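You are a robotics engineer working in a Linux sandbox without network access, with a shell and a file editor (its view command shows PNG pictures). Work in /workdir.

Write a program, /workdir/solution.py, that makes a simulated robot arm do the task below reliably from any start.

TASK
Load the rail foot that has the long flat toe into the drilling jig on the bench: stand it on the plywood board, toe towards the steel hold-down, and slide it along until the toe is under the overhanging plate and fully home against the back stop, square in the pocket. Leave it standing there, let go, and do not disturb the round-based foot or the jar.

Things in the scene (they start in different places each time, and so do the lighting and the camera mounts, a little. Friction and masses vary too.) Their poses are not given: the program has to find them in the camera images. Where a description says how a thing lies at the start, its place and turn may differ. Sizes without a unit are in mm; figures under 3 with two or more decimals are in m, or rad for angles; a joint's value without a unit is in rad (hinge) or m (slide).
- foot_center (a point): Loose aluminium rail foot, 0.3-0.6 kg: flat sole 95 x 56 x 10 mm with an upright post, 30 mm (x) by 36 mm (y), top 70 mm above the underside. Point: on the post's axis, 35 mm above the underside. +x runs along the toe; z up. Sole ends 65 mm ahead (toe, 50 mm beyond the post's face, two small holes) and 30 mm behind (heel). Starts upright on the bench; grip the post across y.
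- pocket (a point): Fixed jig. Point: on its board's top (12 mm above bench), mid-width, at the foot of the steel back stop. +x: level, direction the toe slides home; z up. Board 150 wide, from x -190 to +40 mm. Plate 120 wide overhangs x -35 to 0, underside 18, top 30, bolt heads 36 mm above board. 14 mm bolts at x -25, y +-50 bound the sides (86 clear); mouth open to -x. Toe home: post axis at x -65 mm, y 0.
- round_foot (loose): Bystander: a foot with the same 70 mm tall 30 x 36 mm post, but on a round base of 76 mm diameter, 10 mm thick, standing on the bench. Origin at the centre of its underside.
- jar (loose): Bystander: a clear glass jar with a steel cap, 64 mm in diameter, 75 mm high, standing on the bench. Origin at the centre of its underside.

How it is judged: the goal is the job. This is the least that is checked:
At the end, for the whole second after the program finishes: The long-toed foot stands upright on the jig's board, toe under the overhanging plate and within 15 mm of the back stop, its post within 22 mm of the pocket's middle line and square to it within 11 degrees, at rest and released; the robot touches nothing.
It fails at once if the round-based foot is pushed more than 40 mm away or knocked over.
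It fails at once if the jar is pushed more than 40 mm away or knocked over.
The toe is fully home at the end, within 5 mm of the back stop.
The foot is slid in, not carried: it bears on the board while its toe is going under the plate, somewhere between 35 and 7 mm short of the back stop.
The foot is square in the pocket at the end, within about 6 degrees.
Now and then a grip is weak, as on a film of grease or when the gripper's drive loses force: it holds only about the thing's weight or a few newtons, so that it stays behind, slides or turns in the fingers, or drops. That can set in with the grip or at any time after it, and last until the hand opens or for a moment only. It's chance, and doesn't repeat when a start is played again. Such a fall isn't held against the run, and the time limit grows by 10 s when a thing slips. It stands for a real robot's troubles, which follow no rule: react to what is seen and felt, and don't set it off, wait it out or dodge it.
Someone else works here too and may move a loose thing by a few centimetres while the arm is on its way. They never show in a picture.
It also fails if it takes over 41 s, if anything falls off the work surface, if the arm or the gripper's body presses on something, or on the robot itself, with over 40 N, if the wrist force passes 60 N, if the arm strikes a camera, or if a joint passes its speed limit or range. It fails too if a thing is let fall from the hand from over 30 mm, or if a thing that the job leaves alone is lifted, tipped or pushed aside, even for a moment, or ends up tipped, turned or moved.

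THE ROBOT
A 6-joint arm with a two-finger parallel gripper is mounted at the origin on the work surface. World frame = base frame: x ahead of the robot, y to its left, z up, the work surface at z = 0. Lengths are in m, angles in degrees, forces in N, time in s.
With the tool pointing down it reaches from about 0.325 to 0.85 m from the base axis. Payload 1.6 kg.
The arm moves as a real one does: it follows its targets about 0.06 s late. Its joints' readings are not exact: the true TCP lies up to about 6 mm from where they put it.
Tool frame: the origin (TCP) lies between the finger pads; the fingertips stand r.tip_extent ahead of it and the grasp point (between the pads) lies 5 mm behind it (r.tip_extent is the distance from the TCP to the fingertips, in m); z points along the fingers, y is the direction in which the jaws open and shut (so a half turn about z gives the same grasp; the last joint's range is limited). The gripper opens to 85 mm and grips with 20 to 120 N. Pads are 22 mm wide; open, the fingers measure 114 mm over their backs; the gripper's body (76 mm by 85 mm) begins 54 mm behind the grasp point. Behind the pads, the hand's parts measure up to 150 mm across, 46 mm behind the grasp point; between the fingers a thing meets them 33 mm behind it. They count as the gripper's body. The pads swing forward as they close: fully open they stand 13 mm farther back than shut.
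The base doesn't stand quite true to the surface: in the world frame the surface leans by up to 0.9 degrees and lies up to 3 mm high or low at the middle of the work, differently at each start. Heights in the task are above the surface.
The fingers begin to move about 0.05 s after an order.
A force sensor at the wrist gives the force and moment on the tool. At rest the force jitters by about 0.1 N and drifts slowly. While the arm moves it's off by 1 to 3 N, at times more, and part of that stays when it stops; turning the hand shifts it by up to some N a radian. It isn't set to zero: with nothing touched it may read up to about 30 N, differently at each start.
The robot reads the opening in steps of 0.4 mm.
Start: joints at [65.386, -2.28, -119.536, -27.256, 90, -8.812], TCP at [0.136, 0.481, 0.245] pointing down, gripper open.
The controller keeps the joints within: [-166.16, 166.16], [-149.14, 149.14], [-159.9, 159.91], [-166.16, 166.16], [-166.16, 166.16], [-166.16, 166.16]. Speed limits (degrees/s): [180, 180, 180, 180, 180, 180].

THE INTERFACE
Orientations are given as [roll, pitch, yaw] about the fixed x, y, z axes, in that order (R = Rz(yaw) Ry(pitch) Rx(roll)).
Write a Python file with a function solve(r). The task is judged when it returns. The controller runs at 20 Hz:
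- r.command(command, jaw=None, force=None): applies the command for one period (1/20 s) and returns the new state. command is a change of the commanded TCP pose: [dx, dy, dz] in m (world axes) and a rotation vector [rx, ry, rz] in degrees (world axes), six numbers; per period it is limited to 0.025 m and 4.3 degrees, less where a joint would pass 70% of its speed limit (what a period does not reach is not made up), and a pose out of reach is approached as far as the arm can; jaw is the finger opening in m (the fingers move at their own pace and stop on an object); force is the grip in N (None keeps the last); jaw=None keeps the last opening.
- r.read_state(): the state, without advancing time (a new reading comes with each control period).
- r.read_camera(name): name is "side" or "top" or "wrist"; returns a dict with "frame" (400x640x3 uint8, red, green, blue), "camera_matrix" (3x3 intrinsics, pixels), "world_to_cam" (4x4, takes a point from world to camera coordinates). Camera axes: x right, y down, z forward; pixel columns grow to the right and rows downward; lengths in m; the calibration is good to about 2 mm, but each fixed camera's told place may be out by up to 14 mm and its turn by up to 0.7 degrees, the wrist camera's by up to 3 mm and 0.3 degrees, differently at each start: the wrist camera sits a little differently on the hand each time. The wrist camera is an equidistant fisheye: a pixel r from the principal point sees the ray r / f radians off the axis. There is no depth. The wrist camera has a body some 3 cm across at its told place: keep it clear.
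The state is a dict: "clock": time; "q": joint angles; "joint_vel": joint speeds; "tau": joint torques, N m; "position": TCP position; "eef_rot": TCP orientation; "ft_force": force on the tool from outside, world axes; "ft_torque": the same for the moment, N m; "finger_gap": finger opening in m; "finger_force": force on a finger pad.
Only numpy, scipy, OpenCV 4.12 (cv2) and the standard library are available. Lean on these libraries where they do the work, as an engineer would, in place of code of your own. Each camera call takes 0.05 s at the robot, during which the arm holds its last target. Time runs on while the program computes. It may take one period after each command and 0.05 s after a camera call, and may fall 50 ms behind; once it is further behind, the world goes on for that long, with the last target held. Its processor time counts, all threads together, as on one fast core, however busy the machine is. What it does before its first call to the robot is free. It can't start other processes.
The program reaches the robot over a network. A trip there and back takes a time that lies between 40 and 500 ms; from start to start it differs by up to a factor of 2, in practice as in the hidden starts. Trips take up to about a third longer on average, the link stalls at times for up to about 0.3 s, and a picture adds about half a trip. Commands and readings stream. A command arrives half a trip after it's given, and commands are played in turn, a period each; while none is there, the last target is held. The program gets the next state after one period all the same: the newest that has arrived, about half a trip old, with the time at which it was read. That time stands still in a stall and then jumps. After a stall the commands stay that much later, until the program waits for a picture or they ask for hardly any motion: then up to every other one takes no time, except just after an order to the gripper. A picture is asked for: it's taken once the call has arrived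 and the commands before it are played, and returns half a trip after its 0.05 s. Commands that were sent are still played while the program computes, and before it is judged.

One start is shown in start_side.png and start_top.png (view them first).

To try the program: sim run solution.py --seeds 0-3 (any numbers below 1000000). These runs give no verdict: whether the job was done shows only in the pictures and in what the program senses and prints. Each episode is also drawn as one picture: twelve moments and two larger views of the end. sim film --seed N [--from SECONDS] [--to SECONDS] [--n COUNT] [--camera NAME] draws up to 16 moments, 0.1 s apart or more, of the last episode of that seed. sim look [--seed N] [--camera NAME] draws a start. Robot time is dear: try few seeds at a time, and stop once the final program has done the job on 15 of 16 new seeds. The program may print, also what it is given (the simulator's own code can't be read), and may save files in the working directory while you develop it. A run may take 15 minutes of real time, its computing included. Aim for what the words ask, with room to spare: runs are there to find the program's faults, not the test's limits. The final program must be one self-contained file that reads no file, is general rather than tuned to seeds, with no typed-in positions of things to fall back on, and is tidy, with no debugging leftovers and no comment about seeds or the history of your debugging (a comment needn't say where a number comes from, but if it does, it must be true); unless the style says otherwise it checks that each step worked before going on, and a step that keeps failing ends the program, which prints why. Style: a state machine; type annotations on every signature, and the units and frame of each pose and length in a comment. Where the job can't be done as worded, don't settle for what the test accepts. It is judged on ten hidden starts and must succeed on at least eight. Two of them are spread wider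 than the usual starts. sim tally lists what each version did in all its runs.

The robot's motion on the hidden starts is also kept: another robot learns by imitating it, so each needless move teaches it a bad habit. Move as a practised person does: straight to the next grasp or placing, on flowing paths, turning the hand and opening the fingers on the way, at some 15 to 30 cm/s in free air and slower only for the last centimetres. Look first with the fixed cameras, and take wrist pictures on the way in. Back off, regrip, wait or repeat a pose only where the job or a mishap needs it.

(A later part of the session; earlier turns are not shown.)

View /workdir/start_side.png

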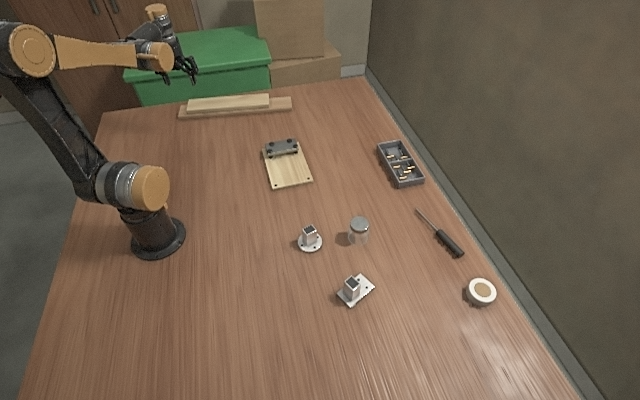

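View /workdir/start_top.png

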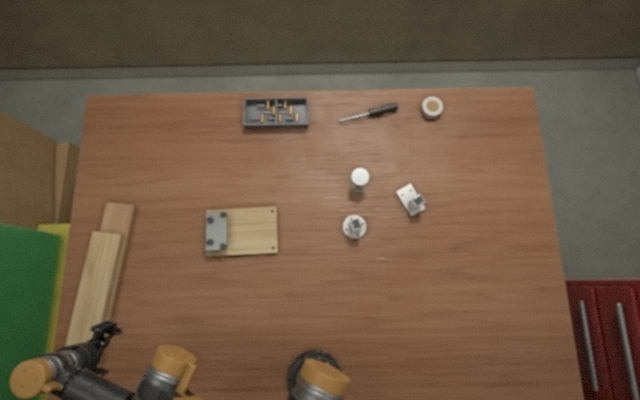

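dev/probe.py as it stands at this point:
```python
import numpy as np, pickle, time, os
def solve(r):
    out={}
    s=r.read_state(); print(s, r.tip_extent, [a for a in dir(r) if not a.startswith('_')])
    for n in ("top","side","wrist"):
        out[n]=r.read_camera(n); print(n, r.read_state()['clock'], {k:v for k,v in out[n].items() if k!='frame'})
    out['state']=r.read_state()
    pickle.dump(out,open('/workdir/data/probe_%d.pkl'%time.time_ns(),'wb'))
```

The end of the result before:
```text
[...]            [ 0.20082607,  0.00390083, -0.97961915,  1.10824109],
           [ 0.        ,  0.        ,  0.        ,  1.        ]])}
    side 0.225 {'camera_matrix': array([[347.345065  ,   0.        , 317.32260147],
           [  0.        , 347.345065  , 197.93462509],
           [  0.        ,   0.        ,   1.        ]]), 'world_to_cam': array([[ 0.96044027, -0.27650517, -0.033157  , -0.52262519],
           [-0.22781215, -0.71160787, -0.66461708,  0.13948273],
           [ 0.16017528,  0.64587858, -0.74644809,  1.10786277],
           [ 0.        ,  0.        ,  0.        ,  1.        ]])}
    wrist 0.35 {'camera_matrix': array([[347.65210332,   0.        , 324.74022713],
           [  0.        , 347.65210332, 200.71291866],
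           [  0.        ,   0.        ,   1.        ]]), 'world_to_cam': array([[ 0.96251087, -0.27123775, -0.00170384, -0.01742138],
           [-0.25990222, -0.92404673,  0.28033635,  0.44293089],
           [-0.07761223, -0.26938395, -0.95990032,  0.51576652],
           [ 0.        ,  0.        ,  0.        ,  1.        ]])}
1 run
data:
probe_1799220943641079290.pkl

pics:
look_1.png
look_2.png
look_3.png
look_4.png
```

```bash
cd /workdir; cat > dev/probe.py <<'EOF'
import numpy as np, pickle, time, os
def solve(r):
    out={}
    for n in ("top","side"):
        out[n]=r.read_camera(n); print(n, r.read_state()['clock'])
    out['state']=r.read_state()
    print([round(r.command([0]*6)['clock'],3) for i in range(4)])
    pickle.dump(out,open('/workdir/data/probe_%d.pkl'%time.time_ns(),'wb'))
EOF
rm data/*; for s in 0 1 2 3 4 5 6 7 8 9 10 11; do sim run dev/probe.py --seeds $s | grep -v peaks; mv data/probe_*.pkl data/fix_$s.pkl; done; ls data pics
```

```text
seed 0: ran (1.89 s)
  printed:
    top 0.1333
    side 0.2667
    [0.35, 0.4, 0.458, 0.5]
seed 0 drawn, picture: /workdir/pics/film_2_0.png
1 run
seed 1: ran (1.78 s)
  printed:
    top 0.1
    side 0.225
    [0.275, 0.325, 0.375, 0.425]
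seed 1 drawn, picture: /workdir/pics/film_3_1.png
1 run
seed 2: ran (1.8 s)
  printed:
    top 0.1083
    side 0.2333
    [0.283, 0.342, 0.392, 0.433]
seed 2 drawn, picture: /workdir/pics/film_4_2.png
1 run
seed 3: ran (1.76 s)
  printed:
    top 0.1
    side 0.2167
    [0.258, 0.308, 0.358, 0.408]
seed 3 drawn, picture: /workdir/pics/film_5_3.png
1 run
seed 4: ran (1.76 s)
  printed:
    top 0.0917
    side 0.2167
    [0.267, 0.308, 0.358, 0.417]
seed 4 drawn, picture: /workdir/pics/film_6_4.png
1 run
seed 5: ran (1.82 s)
  printed:
    top 0.1167
    side 0.25
    [0.308, 0.35, 0.4, 0.458]
seed 5 drawn, picture: /workdir/pics/film_7_5.png
1 run
seed 6: ran (1.85 s)
  printed:
    top 0.1167
    side 0.275
    [0.325, 0.375, 0.425, 0.475]
seed 6 drawn, picture: /workdir/pics/film_8_6.png
1 run
seed 7: ran (1.82 s)
  printed:
    top 0.1083
    side 0.25
    [0.308, 0.35, 0.408, 0.45]
seed 7 drawn, picture: /workdir/pics/film_9_7.png
1 run
seed 8: ran (1.76 s)
  printed:
    top 0.1
    side 0.2167
    [0.267, 0.317, 0.367, 0.408]
seed 8 drawn, picture: /workdir/pics/film_10_8.png
1 run
seed 9: ran (1.77 s)
  printed:
    top 0.1
    side 0.2083
    [0.267, 0.317, 0.367, 0.417]
seed 9 drawn, picture: /workdir/pics/film_11_9.png
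1 run
seed 10: ran (1.8 s)
  printed:
    top 0.1083
    side 0.2333
    [0.283, 0.333, 0.383, 0.433]
seed 10 drawn, picture: /workdir/pics/film_12_10.png
1 run
seed 11: ran (1.77 s)
  printed:
    top 0.1
    side 0.2167
    [0.258, 0.308, 0.358, 0.408]
seed 11 drawn, picture: /workdir/pics/film_13_11.png
1 run
data:
fix_0.pkl
fix_1.pkl
fix_10.pkl
fix_11.pkl
fix_2.pkl
fix_3.pkl
fix_4.pkl
fix_5.pkl
fix_6.pkl
fix_7.pkl
fix_8.pkl
fix_9.pkl

pics:
film_10_8.png
film_11_9.png
film_12_10.png
film_13_11.png
film_2_0.png
film_3_1.png
film_4_2.png
film_5_3.png
film_6_4.png
film_7_5.png
film_8_6.png
film_9_7.png
look_1.png
look_2.png
look_3.png
look_4.png
```

```bash
cd /workdir; cat > dev/ortho.py <<'EOF'
import numpy as np, cv2, pickle
def ortho(c,z=0.01,res=0.002):
    xs=np.arange(0.85,0.2,-res); ys=np.arange(0.5,-0.5,-res)
    X,Y=np.meshgrid(xs,ys,indexing='ij')
    P=np.stack([X,Y,np.full_like(X,z)],-1)@c['world_to_cam'][:3,:3].T+c['world_to_cam'][:3,3]
    K=c['camera_matrix']
    u=P[...,0]/P[...,2]*K[0,0]+K[0,2]; v=P[...,1]/P[...,2]*K[1,1]+K[1,2]
    return cv2.remap(c['frame'],u.astype('f4'),v.astype('f4'),cv2.INTER_CUBIC)
for n in('top','side'):
    im=[ortho(pickle.load(open(f'data/fix_{s}.pkl','rb'))[n]) for s in range(12)]
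    cv2.imwrite(f'pics/o_{n}.png',np.vstack([np.hstack(im[i:i+3]) for i in range(0,12,3)])[...,::-1])
EOF
python3 dev/ortho.py
```

View /workdir/pics/o_top.png

View /workdir/pics/o_side.png

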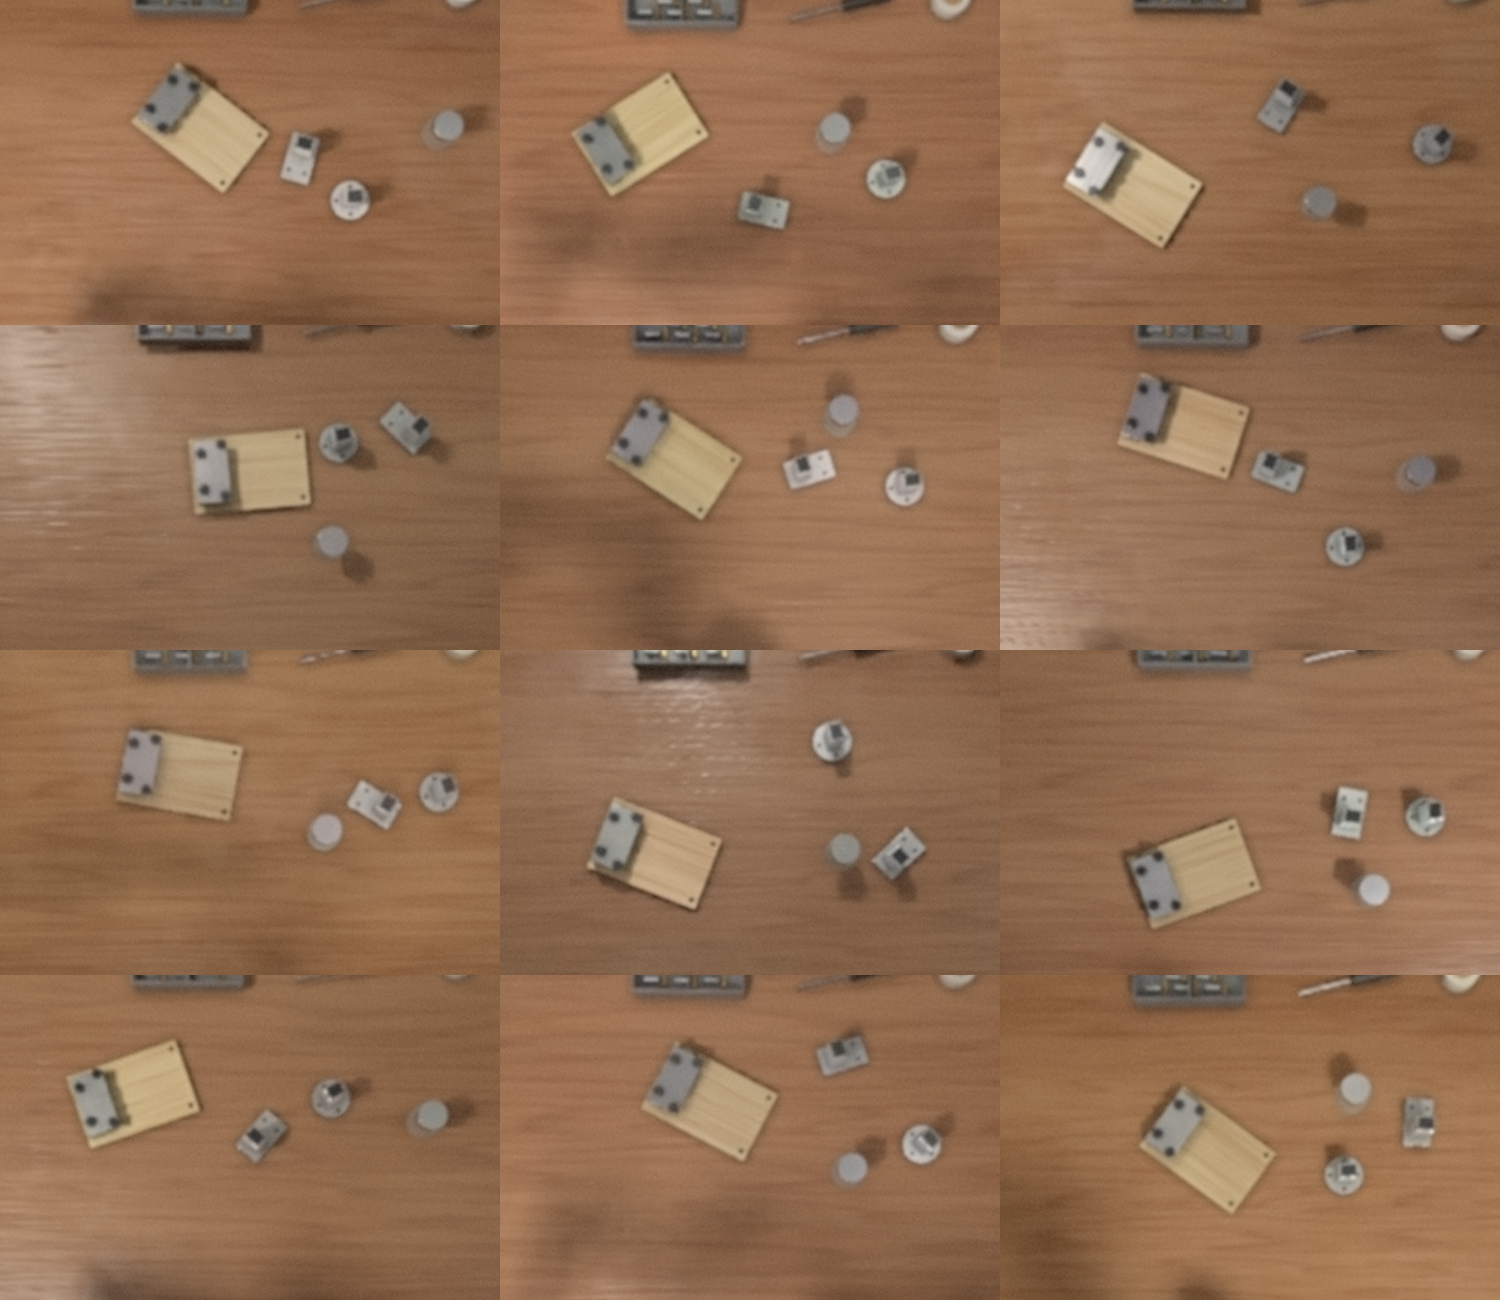

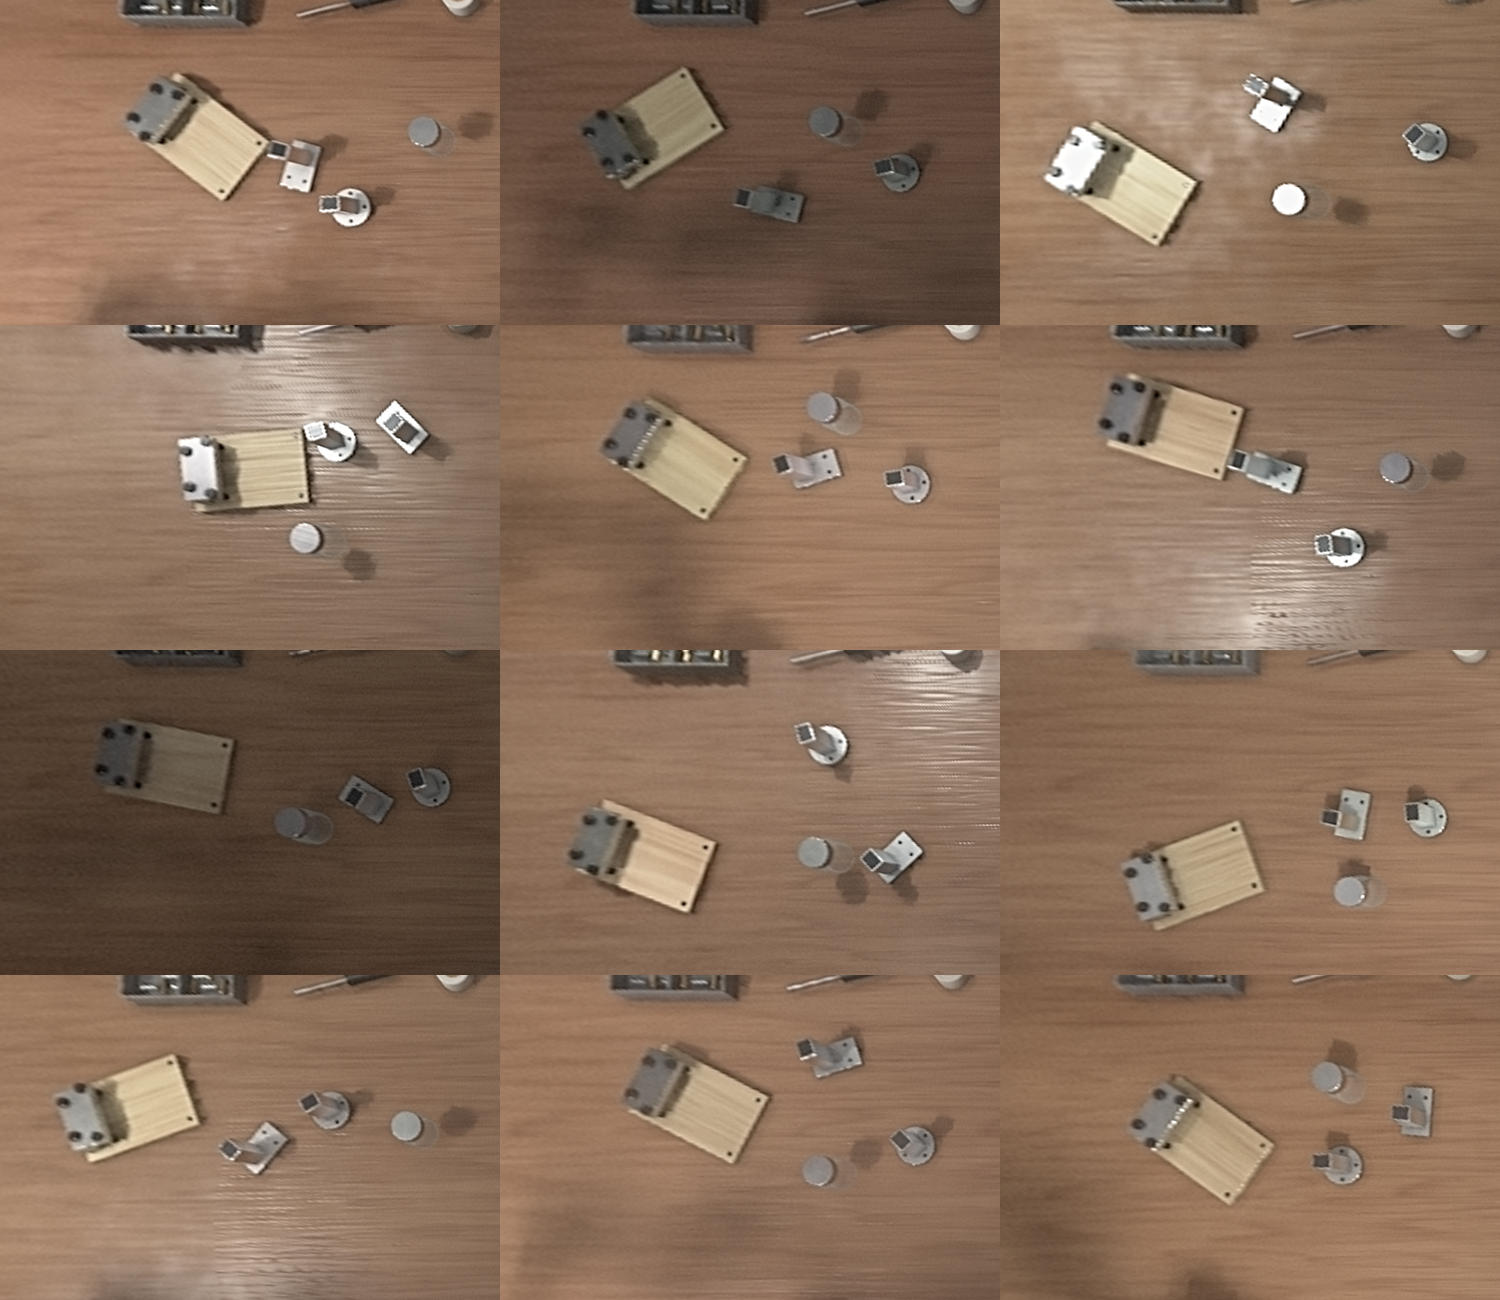

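```bash
cd /workdir; cat > dev/feat.py <<'EOF'
import numpy as np, cv2, pickle,sys
sys.path.insert(0,'dev')
from ortho import ortho
for n in('top','side'):
    ims=[]
    for s in range(12):
        o=cv2.GaussianBlur(ortho(pickle.load(open(f'data/fix_{s}.pkl','rb'))[n]).astype('f4'),(0,0),1)
        R,G,B=o[...,0]+2,o[...,1]+2,o[...,2]+2
        a=np.log(R/G); b=np.log(G/B); sat=np.log(R/B)
        print(n,s,np.median(a).round(2),np.median(b).round(2),np.median(G))
        metal=1-sat/np.median(sat)
        yel=(b-a*np.median(b)/np.median(a))/np.median(b)
        ims.append(np.clip(np.dstack([metal,yel*1.5,metal])*255,0,255).astype('u1'))
    cv2.imwrite(f'pics/f_{n}.png',np.vstack([np.hstack(ims[i:i+3]) for i in range(0,12,3)])[...,::-1])
EOF
python3 dev/feat.py
```

View /workdir/pics/f_top.png

View /workdir/pics/f_side.png

```text
top 0 0.33 0.33 107.97781
top 1 0.34 0.31 109.19576
top 2 0.32 0.35 105.24524
top 3 0.27 0.28 105.99159
top 4 0.31 0.31 111.50835
top 5 0.29 0.28 107.771385
top 6 0.31 0.36 110.55405
top 7 0.28 0.27 105.959854
top 8 0.3 0.29 111.42824
top 9 0.3 0.32 109.170334
top 10 0.32 0.31 109.0295
top 11 0.32 0.37 114.02611
side 0 0.26 0.21 116.99213
side 1 0.27 0.21 76.75632
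side 2 0.22 0.22 120.792625
side 3 0.19 0.17 120.705414
side 4 0.25 0.22 117.66487
side 5 0.2 0.19 121.455
side 6 0.26 0.26 63.181316
side 7 0.22 0.19 116.58484
side 8 0.25 0.23 113.01747
side 9 0.22 0.2 121.49
side 10 0.25 0.21 115.5421
side 11 0.26 0.25 114.87185
```

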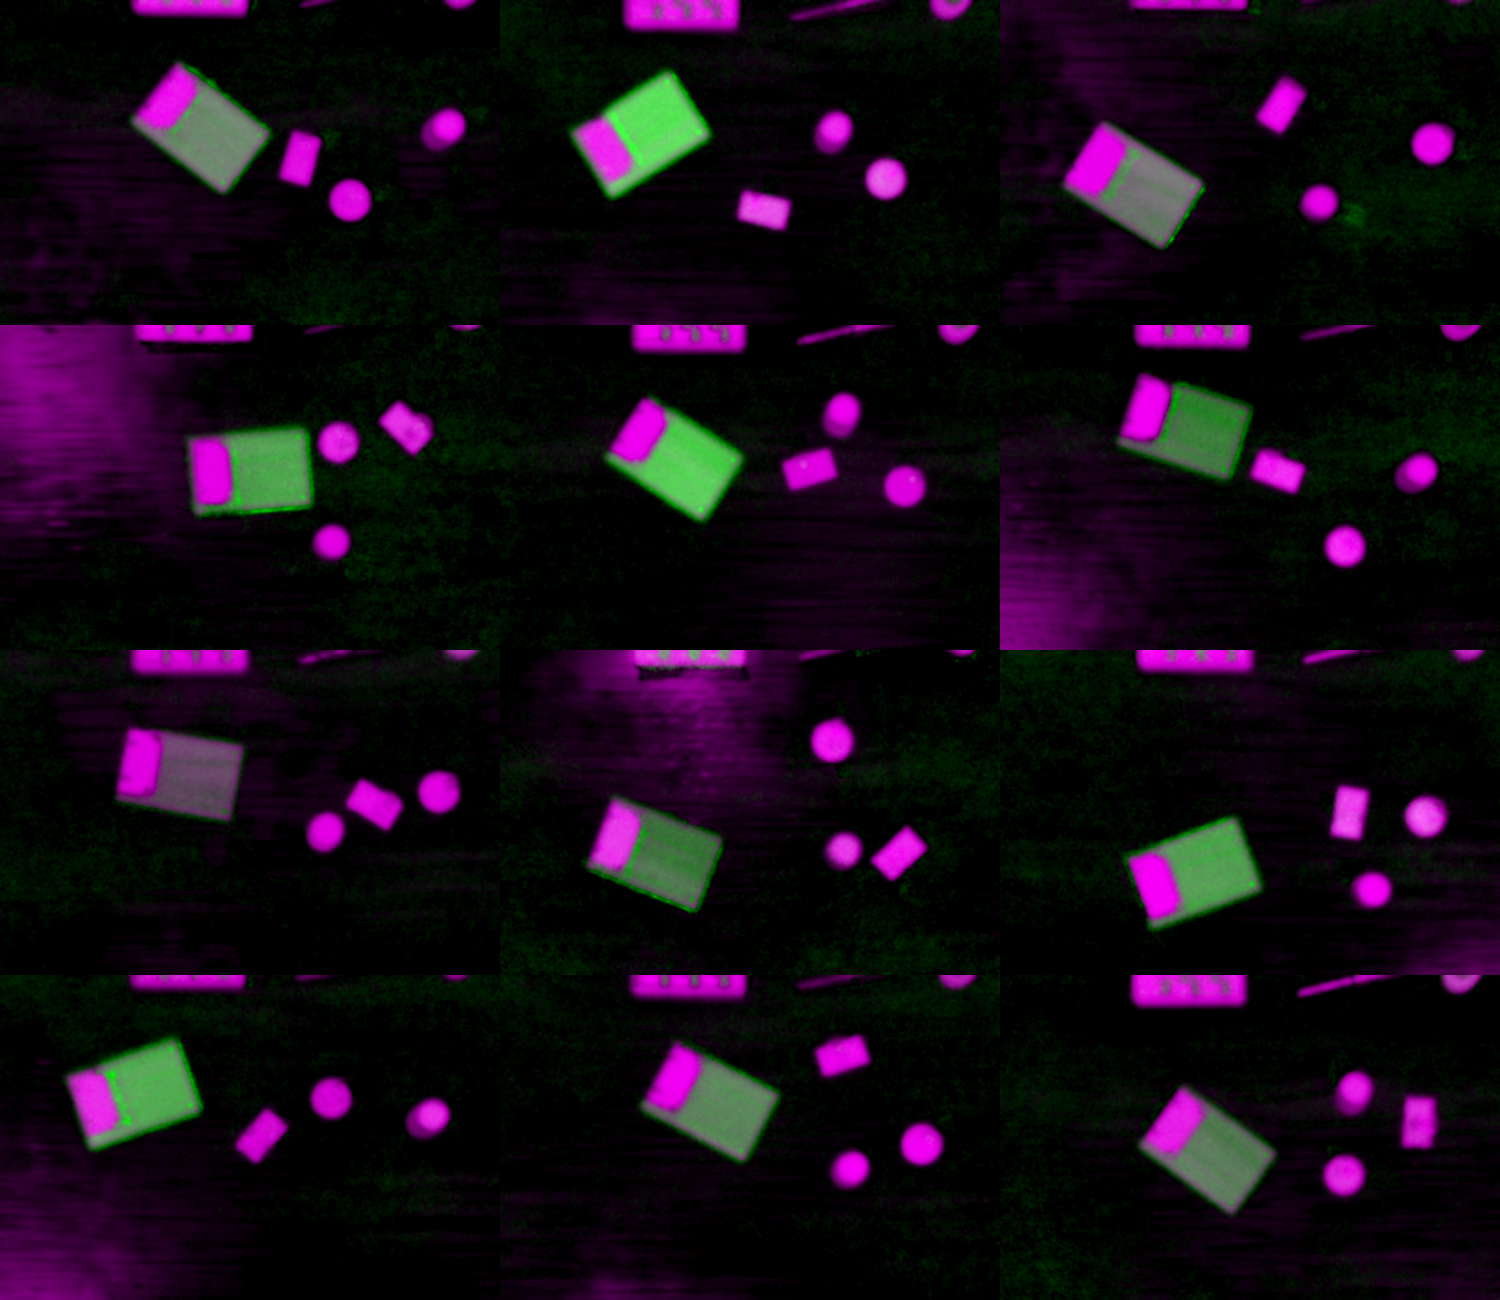

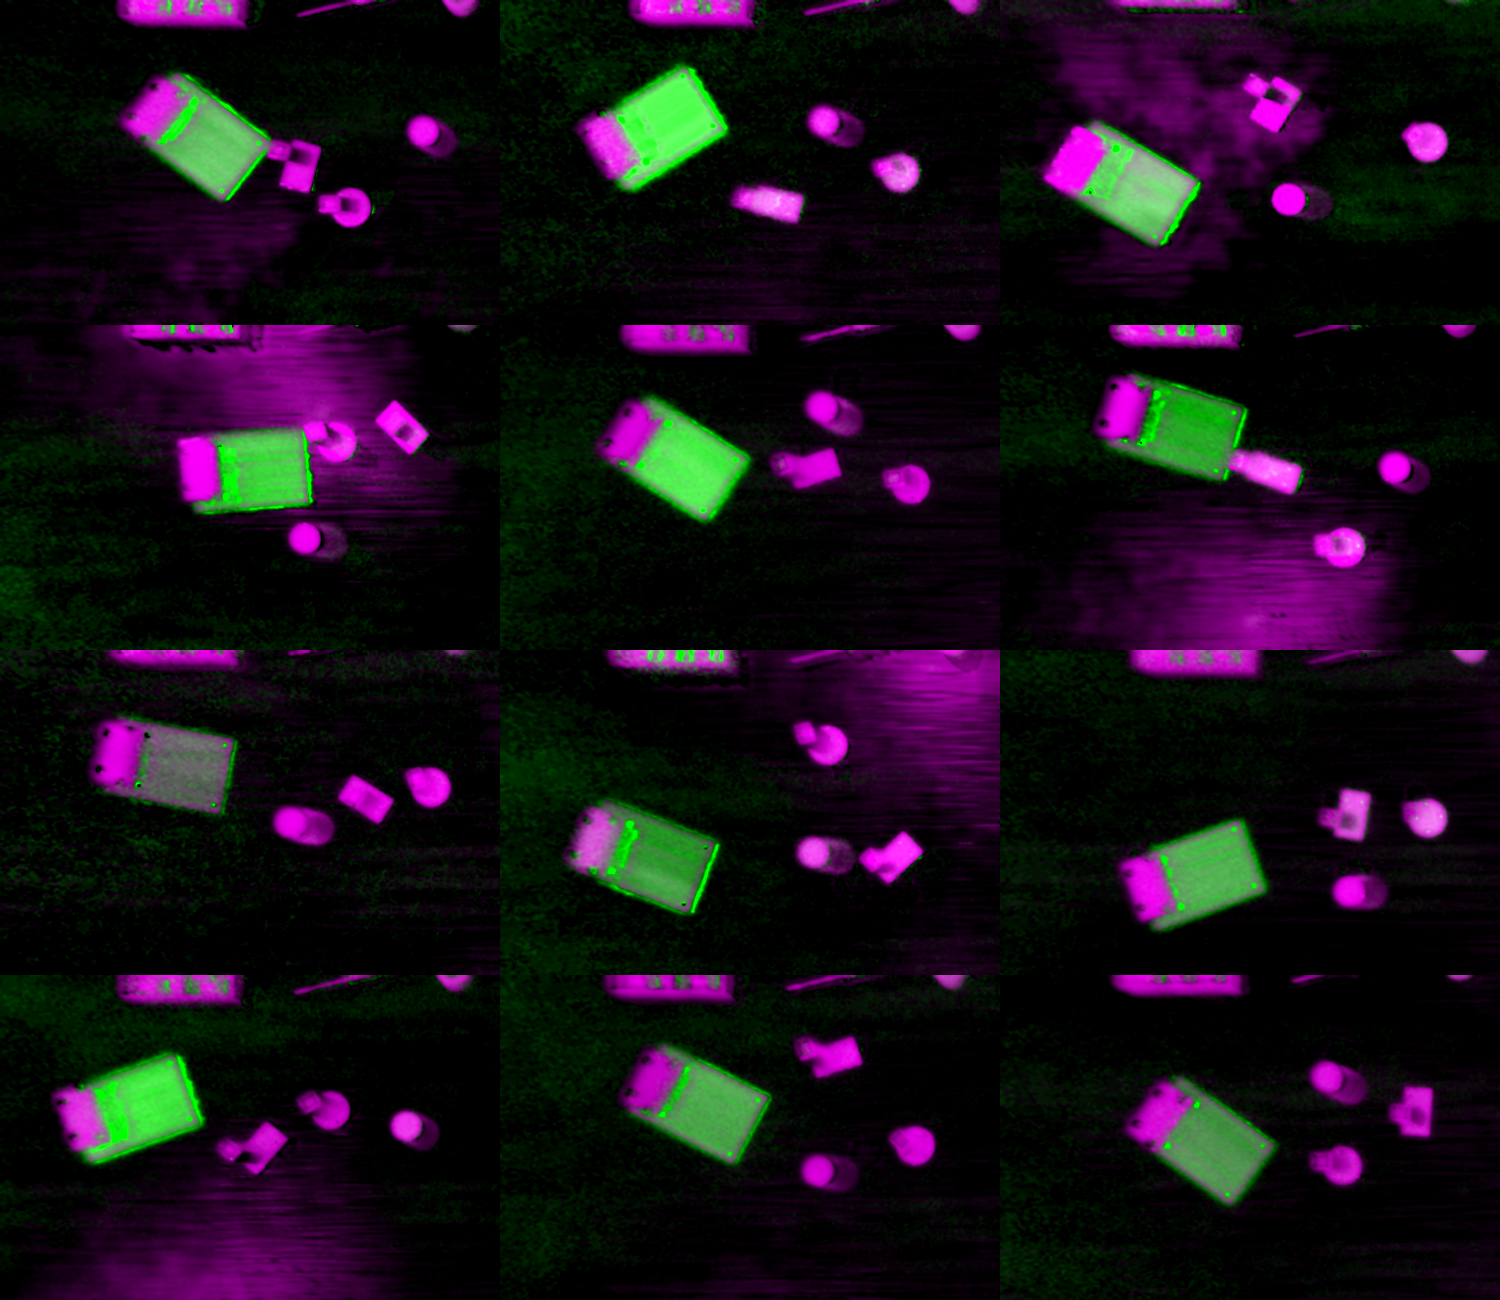

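```bash
cd /workdir; cat > dev/vis0.py <<'EOF'
import numpy as np, cv2, time
class View:
    def __init__(s,shot,fisheye):
        s.K=shot['camera_matrix']; s.T=shot['world_to_cam']; s.fisheye=fisheye; s.frame=shot['frame']
        L=np.log(cv2.GaussianBlur(shot['frame'].astype('f4'),(0,0),0.8)+4)
        red=L[...,0]-L[...,1]; green=L[...,1]-L[...,2]
        r,g=red[100:300:4,160:480:4],green[100:300:4,160:480:4]
        k=r>np.median(r); r0,g0=np.median(r[k]),np.median(g[k])
        s.f=dict(grey=np.clip(1-(red+green)/(r0+g0),0,1),ply=np.clip(2*(green/g0-red/r0),0,1),dark=-L[...,1])
    def project(s,P):
        c=P@s.T[:3,:3].T+s.T[:3,3]
        if s.fisheye:
            rho=np.hypot(c[...,0],c[...,1])+1e-9; k=np.arctan2(rho,c[...,2])/rho
        else: k=1/c[...,2]
        return c[...,:2]*k[...,None]*s.K[0,0]+s.K[:2,2]
def rect(x0,x1,h): return lambda x,y: np.maximum(np.maximum(x0-x,x-x1),abs(y)-h)
def disc(r): return lambda x,y: np.hypot(x,y)-r
FOOT=[('grey',.010,rect(-.03,.065,.028),.012,1),('dark',.070,rect(-.012,.012,.015),.006,.5)]
ROUND=[('grey',.010,disc(.038),.012,1),('dark',.070,disc(.014),.006,.5)]
JAR=[('grey',.075,disc(.031),.012,1)]
JIG=[('ply',.012,rect(-.19,.04,.075),.015,1),('grey',.042,rect(-.035,.03,.06),.012,.5)]
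def search(v,model,lo,hi,res,yaws,reach):
    n=int(reach/res)+1
    xs=np.arange(lo[0]-n*res,hi[0]+n*res,res); ys=np.arange(lo[1]-n*res,hi[1]+n*res,res)
    X,Y=np.meshgrid(xs,ys,indexing='ij')
    kx,ky=np.meshgrid(np.arange(-n,n+1)*res,np.arange(-n,n+1)*res,indexing='ij')
    S=np.zeros((len(yaws),len(xs)-2*n,len(ys)-2*n),'f4')
    for f,z,sd,ring,w in model:
        uv=v.project(np.dstack([X,Y,np.full_like(X,z)])).astype('f4')
        o=cv2.remap(v.f[f],uv,None,cv2.INTER_LINEAR,borderMode=cv2.BORDER_REPLICATE)
        for i,a in enumerate(yaws):
            d=sd(kx*np.cos(a)+ky*np.sin(a),ky*np.cos(a)-kx*np.sin(a))
            ins=np.clip(.5-d/res,0,1); out=np.clip(.5-(d-ring)/res,0,1)-ins
            ins=ins-np.clip(.5-(d+ring)/res,0,1)
            S[i]+=w*cv2.matchTemplate(o,(ins/ins.sum()-out/out.sum()).astype('f4'),cv2.TM_CCORR)
    return S,xs[n:-n],ys[n:-n]
def peaks(S,xs,ys,yaws,k=3):
    M=S.max(0); M[np.hypot(xs[:,None],ys[None])>.8]=-9; out=[]
    for _ in range(k):
        i,j=np.unravel_index(M.argmax(),M.shape); a=S[:,i,j].argmax()
        out.append((round(float(M[i,j]),2),round(float(xs[i]),3),round(float(ys[j]),3),int(round(np.degrees(yaws[a])))))
        M[np.hypot(xs[:,None]-xs[i],ys[None]-ys[j])<.06]=-9
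    return out
def find(v,m,k=3):
    yaws=np.radians(np.arange(-180,180,7.5)) if m in(FOOT,JIG) else [0]
    return peaks(*search(v,m,(.27,-.5),(.8,.5),.006 if m is JIG else .004,yaws,.225 if m is JIG else .085),yaws,k)
if __name__=='__main__':
    import pickle
    cv2.setNumThreads(1)
    for s in range(12):
        d=pickle.load(open(f'data/fix_{s}.pkl','rb'))
        for nm,m in (('foot',FOOT),('round',ROUND),('jar',JAR),('jig',JIG)):
            t=time.time(); print(s,nm,*[find(View(d[n],False),m,2) for n in('top','side')],round(time.time()-t,2))
EOF
python3 dev/vis0.py
```

```text
0 foot [(0.61, 0.55, -0.104, 165), (0.41, 0.446, -0.2, 7)] [(0.56, 0.538, -0.104, 165), (0.48, 0.442, -0.204, 98)] 0.14
0 round [(0.66, 0.45, -0.2, 0), (0.45, 0.55, -0.104, 0)] [(0.61, 0.438, -0.2, 0), (0.37, 0.538, -0.104, 0)] 0.02
0 jar [(0.42, 0.582, -0.376, 0), (0.37, 0.502, -0.092, 0)] [(0.46, 0.57, -0.376, 0), (0.43, 0.486, -0.148, 0)] 0.01
0 jig [(0.41, 0.642, 0.154, 53), (0.32, 0.546, 0.028, -128)] [(0.54, 0.624, 0.142, 53), (0.4, 0.528, 0.028, -128)] 0.08
1 foot [(0.57, 0.434, -0.008, -105), (0.38, 0.486, -0.256, -68)] [(0.61, 0.45, -0.036, -105), (0.44, 0.51, -0.3, 98)] 0.12
1 round [(0.58, 0.494, -0.272, 0), (0.39, 0.434, -0.012, 0)] [(0.64, 0.506, -0.296, 0), (0.37, 0.45, -0.036, 0)] 0.02
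1 jar [(0.43, 0.578, -0.16, 0), (0.39, 0.418, -0.044, 0)] [(0.46, 0.494, -0.336, 0), (0.44, 0.59, -0.192, 0)] 0.01
1 jig [(0.59, 0.54, 0.286, 120), (0.47, 0.63, 0.154, -53)] [(0.59, 0.552, 0.238, 120), (0.45, 0.63, 0.106, -60)] 0.08
2 foot [(0.6, 0.654, -0.072, 150), (0.43, 0.562, -0.368, 68)] [(0.53, 0.562, -0.36, 53), (0.42, 0.45, -0.08, -98)] 0.12
2 round [(0.65, 0.562, -0.364, 0), (0.43, 0.654, -0.072, 0)] [(0.76, 0.566, -0.356, 0), (0.49, 0.454, -0.08, 0)] 0.01
2 jar [(0.46, 0.438, -0.132, 0), (0.41, 0.546, -0.344, 0)] [(0.63, 0.446, -0.124, 0), (0.49, 0.55, -0.388, 0)] 0.01
2 jig [(0.35, 0.516, 0.298, 60), (0.29, 0.438, 0.154, -120)] [(0.53, 0.516, 0.298, 60), (0.43, 0.444, 0.166, -120)] 0.08
3 foot [(0.61, 0.634, -0.324, 45), (0.4, 0.61, -0.176, 22)] [(0.59, 0.634, -0.316, 45), (0.32, 0.534, 0.092, 7)] 0.12
3 round [(0.62, 0.614, -0.176, 0), (0.46, 0.634, -0.324, 0)] [(0.38, 0.634, -0.312, 0), (0.29, 0.59, 0.104, 0)] 0.02
3 jar [(0.47, 0.41, -0.156, 0), (0.39, 0.594, -0.168, 0)] [(0.42, 0.414, -0.156, 0), (0.34, 0.61, -0.348, 0)] 0.01
3 jig [(0.43, 0.552, 0.076, 90), (0.32, 0.552, -0.08, -90)] [(0.57, 0.558, 0.07, 90), (0.4, 0.564, -0.08, -82)] 0.08
4 foot [(0.54, 0.558, -0.1, -75), (0.36, 0.662, 0.208, 150)] [(0.55, 0.558, -0.108, -75), (0.41, 0.538, -0.32, 98)] 0.12
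4 round [(0.54, 0.53, -0.308, 0), (0.42, 0.558, -0.104, 0)] [(0.62, 0.534, -0.32, 0), (0.38, 0.558, -0.108, 0)] 0.02
4 jar [(0.41, 0.658, -0.176, 0), (0.34, 0.514, -0.292, 0)] [(0.39, 0.662, -0.188, 0), (0.38, 0.518, -0.356, 0)] 0.01
4 jig [(0.53, 0.624, 0.214, 60), (0.39, 0.54, 0.082, -120)] [(0.52, 0.618, 0.196, 60), (0.4, 0.534, 0.076, -128)] 0.08
5 foot [(0.62, 0.566, -0.04, -112), (0.45, 0.406, -0.196, 90)] [(0.63, 0.562, -0.032, -112), (0.4, 0.406, -0.2, 82)] 0.12
5 round [(0.65, 0.406, -0.192, 0), (0.46, 0.562, -0.04, 0)] [(0.49, 0.406, -0.188, 0), (0.42, 0.566, -0.028, 0)] 0.02
5 jar [(0.43, 0.402, -0.18, 0), (0.41, 0.546, -0.324, 0)] [(0.49, 0.55, -0.324, 0), (0.42, 0.534, -0.116, 0)] 0.01
5 jig [(0.39, 0.666, 0.202, 75), (0.26, 0.624, 0.052, -105)] [(0.42, 0.666, 0.208, 75), (0.3, 0.63, 0.058, -105)] 0.08
6 foot [(0.55, 0.534, -0.264, 60), (0.36, 0.57, -0.384, 112)] [(0.75, 0.546, -0.244, 60), (0.49, 0.578, -0.364, 75)] 0.12
6 round [(0.56, 0.566, -0.376, 0), (0.44, 0.534, -0.264, 0)] [(0.75, 0.578, -0.36, 0), (0.54, 0.546, -0.244, 0)] 0.02
6 jar [(0.43, 0.478, -0.144, 0), (0.36, 0.55, -0.356, 0)] [(0.44, 0.558, -0.392, 0), (0.38, 0.494, -0.132, 0)] 0.01
6 jig [(0.27, 0.618, 0.214, 75), (0.18, 0.54, -0.23, 150)] [(0.3, 0.642, 0.22, 75), (0.21, 0.606, 0.04, -98)] 0.07
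7 foot [(0.7, 0.43, -0.284, -45), (0.39, 0.658, -0.16, 0)] [(0.63, 0.422, -0.276, -45), (0.34, 0.654, -0.148, 38)] 0.12
7 round [(0.56, 0.666, -0.164, 0), (0.51, 0.43, -0.288, 0)] [(0.45, 0.662, -0.152, 0), (0.44, 0.422, -0.276, 0)] 0.02
7 jar [(0.47, 0.442, -0.18, 0), (0.42, 0.446, -0.296, 0)] [(0.46, 0.438, -0.34, 0), (0.43, 0.438, -0.172, 0)] 0.01
7 jig [(0.45, 0.468, 0.262, 68), (0.3, 0.402, 0.118, -112)] [(0.41, 0.456, 0.262, 68), (0.32, 0.396, 0.124, -112)] 0.08
8 foot [(0.63, 0.51, -0.196, -7), (0.41, 0.522, -0.356, 105)] [(0.59, 0.506, -0.2, -7), (0.49, 0.514, -0.356, 82)] 0.12
8 round [(0.62, 0.518, -0.352, 0), (0.48, 0.51, -0.196, 0)] [(0.69, 0.514, -0.352, 0), (0.43, 0.506, -0.2, 0)] 0.02
8 jar [(0.49, 0.37, -0.232, 0), (0.39, 0.506, -0.328, 0)] [(0.45, 0.366, -0.24, 0), (0.45, 0.502, -0.388, 0)] 0.01
8 jig [(0.48, 0.378, 0.184, 112), (0.33, 0.438, 0.04, -68)] [(0.48, 0.372, 0.166, 112), (0.37, 0.432, 0.022, -68)] 0.08
9 foot [(0.59, 0.518, -0.012, -45), (0.39, 0.606, -0.16, -135)] [(0.42, 0.494, -0.008, -45), (0.39, 0.582, -0.164, 75)] 0.12
9 round [(0.59, 0.606, -0.16, 0), (0.43, 0.518, -0.012, 0)] [(0.53, 0.582, -0.16, 0), (0.31, 0.514, -0.032, 0)] 0.01
9 jar [(0.44, 0.558, -0.344, 0), (0.37, 0.586, -0.152, 0)] [(0.48, 0.534, -0.344, 0), (0.37, 0.506, -0.084, 0)] 0.01
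9 jig [(0.49, 0.588, 0.304, 105), (0.39, 0.642, 0.154, -68)] [(0.54, 0.552, 0.292, 112), (0.44, 0.612, 0.148, -68)] 0.07
10 foot [(0.6, 0.686, -0.168, -75), (0.39, 0.518, -0.348, 135)] [(0.57, 0.682, -0.152, -75), (0.41, 0.51, -0.336, 82)] 0.11
10 round [(0.58, 0.514, -0.344, 0), (0.44, 0.686, -0.168, 0)] [(0.6, 0.51, -0.332, 0), (0.37, 0.682, -0.152, 0)] 0.01
10 jar [(0.48, 0.458, -0.192, 0), (0.39, 0.498, -0.32, 0)] [(0.41, 0.498, -0.364, 0), (0.41, 0.67, -0.228, 0)] 0.01
10 jig [(0.4, 0.636, 0.148, 60), (0.29, 0.564, 0.004, -112)] [(0.41, 0.63, 0.154, 60), (0.3, 0.546, 0.028, -120)] 0.07
11 foot [(0.52, 0.542, -0.332, -7), (0.38, 0.454, -0.188, 172)] [(0.56, 0.562, -0.332, -7), (0.4, 0.466, -0.184, 68)] 0.12
11 round [(0.58, 0.45, -0.188, 0), (0.41, 0.542, -0.336, 0)] [(0.55, 0.47, -0.184, 0), (0.41, 0.562, -0.328, 0)] 0.02
11 jar [(0.42, 0.606, -0.2, 0), (0.37, 0.442, -0.176, 0)] [(0.39, 0.626, -0.196, 0), (0.35, 0.458, -0.228, 0)] 0.01
11 jig [(0.41, 0.546, 0.148, 53), (0.27, 0.45, 0.016, -128)] [(0.39, 0.564, 0.142, 53), (0.28, 0.468, 0.016, -128)] 0.07
```

```bash
cd /workdir; cat > dev/probe2.py <<'EOF'
import sys; sys.path.insert(0,'/workdir/dev')
import numpy as np, pickle, time
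from vis0 import *
from scipy.spatial.transform import Rotation as Rot
def solve(r):
    out={'shots':[],'log':[]}
    top=r.read_camera('top'); out['top']=top; v=View(top,False)
    f=find(v,FOOT)[0]; j=find(v,JIG)[0]; out['f']=f; out['j']=j; print(f,j)
    s=r.read_state(); cur=np.r_[s['position'],s['eef_rot'][2]]
    def go(p,n=None,jaw=None):
        nonlocal cur
        p=np.array(p); n=int(max(np.linalg.norm(p[:3]-cur[:3])/.2,abs(p[3]-cur[3])/52,.5)*20)+1
        a=cur.copy()
        for i in range(1,n+1):
            u=i/n; q=a+(p-a)*(3*u*u-2*u**3); d=q-cur; cur=q
            out['log'].append((cur,r.command([*d[:3],0,0,d[3]],jaw=jaw)))
    def shot(tag):
        for _ in range(2): out['log'].append((cur,r.command([0]*6)))
        out['shots'].append((tag,r.read_camera('wrist'),r.read_state()))
    fy=f[3]; jy=j[3]
    if fy<-90 or fy>140: fy=(fy+360)%360-180; jy-=180
    go([f[1],f[2],.17,fy],jaw=.07); shot('f17'); go([f[1],f[2],.11,fy]); shot('f11')
    c,sn=np.cos(np.radians(j[3])),np.sin(np.radians(j[3]))
    go([j[1]-.115*c,j[2]-.115*sn,.13,jy],jaw=.036); shot('j13'); go([j[1]-.115*c,j[2]-.115*sn,.08,jy]); shot('j08')
    pickle.dump(out,open('/workdir/data/probe_%d.pkl'%time.time_ns(),'wb'))
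EOF
for s in 2 3 7; do sim run dev/probe2.py --seeds $s ; mv data/probe_*.pkl data/w_$s.pkl; done
python3 - <<'EOF'
import pickle,cv2,numpy as np
rows=[np.vstack([s[1]['frame'] for s in pickle.load(open(f'/workdir/data/w_{k}.pkl','rb'))['shots']]) for k in (2,3,7)]
cv2.imwrite('/workdir/pics/w.png',np.hstack(rows)[...,::-1])
EOF
```

View /workdir/pics/w.png

```text
seed 2: ran (9.19 s, 0.07 s of it while the program computed)
  peaks (forces smoothed over 0.04 s; joint_speed as a share of its limit): {'wrist_N': 1.66, 'joint_speed': 0.56}; upsets: ['foot was moved 19 mm at 3.3 s']
  printed:
    (0.6, 0.654, -0.072, 150) (0.35, 0.516, 0.298, 60)
seed 2 drawn, picture: /workdir/pics/film_14_2.png
1 run
seed 3: ran (9.76 s, 0.07 s of it while the program computed)
  peaks (forces smoothed over 0.04 s; joint_speed as a share of its limit): {'wrist_N': 1.34, 'joint_speed': 0.25}; upsets: ['foot was moved 25 mm at 3.4 s']
  printed:
    (0.61, 0.634, -0.324, 45) (0.43, 0.552, 0.076, 90)
seed 3 drawn, picture: /workdir/pics/film_15_3.png
1 run
seed 7: ran (10.03 s, 0.07 s of it while the program computed)
  peaks (forces smoothed over 0.04 s; joint_speed as a share of its limit): {'wrist_N': 4.14, 'joint_speed': 0.32}
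  printed:
    (0.7, 0.43, -0.284, -45) (0.45, 0.468, 0.262, 68)
seed 7 drawn, picture: /workdir/pics/film_16_7.png
1 run
```

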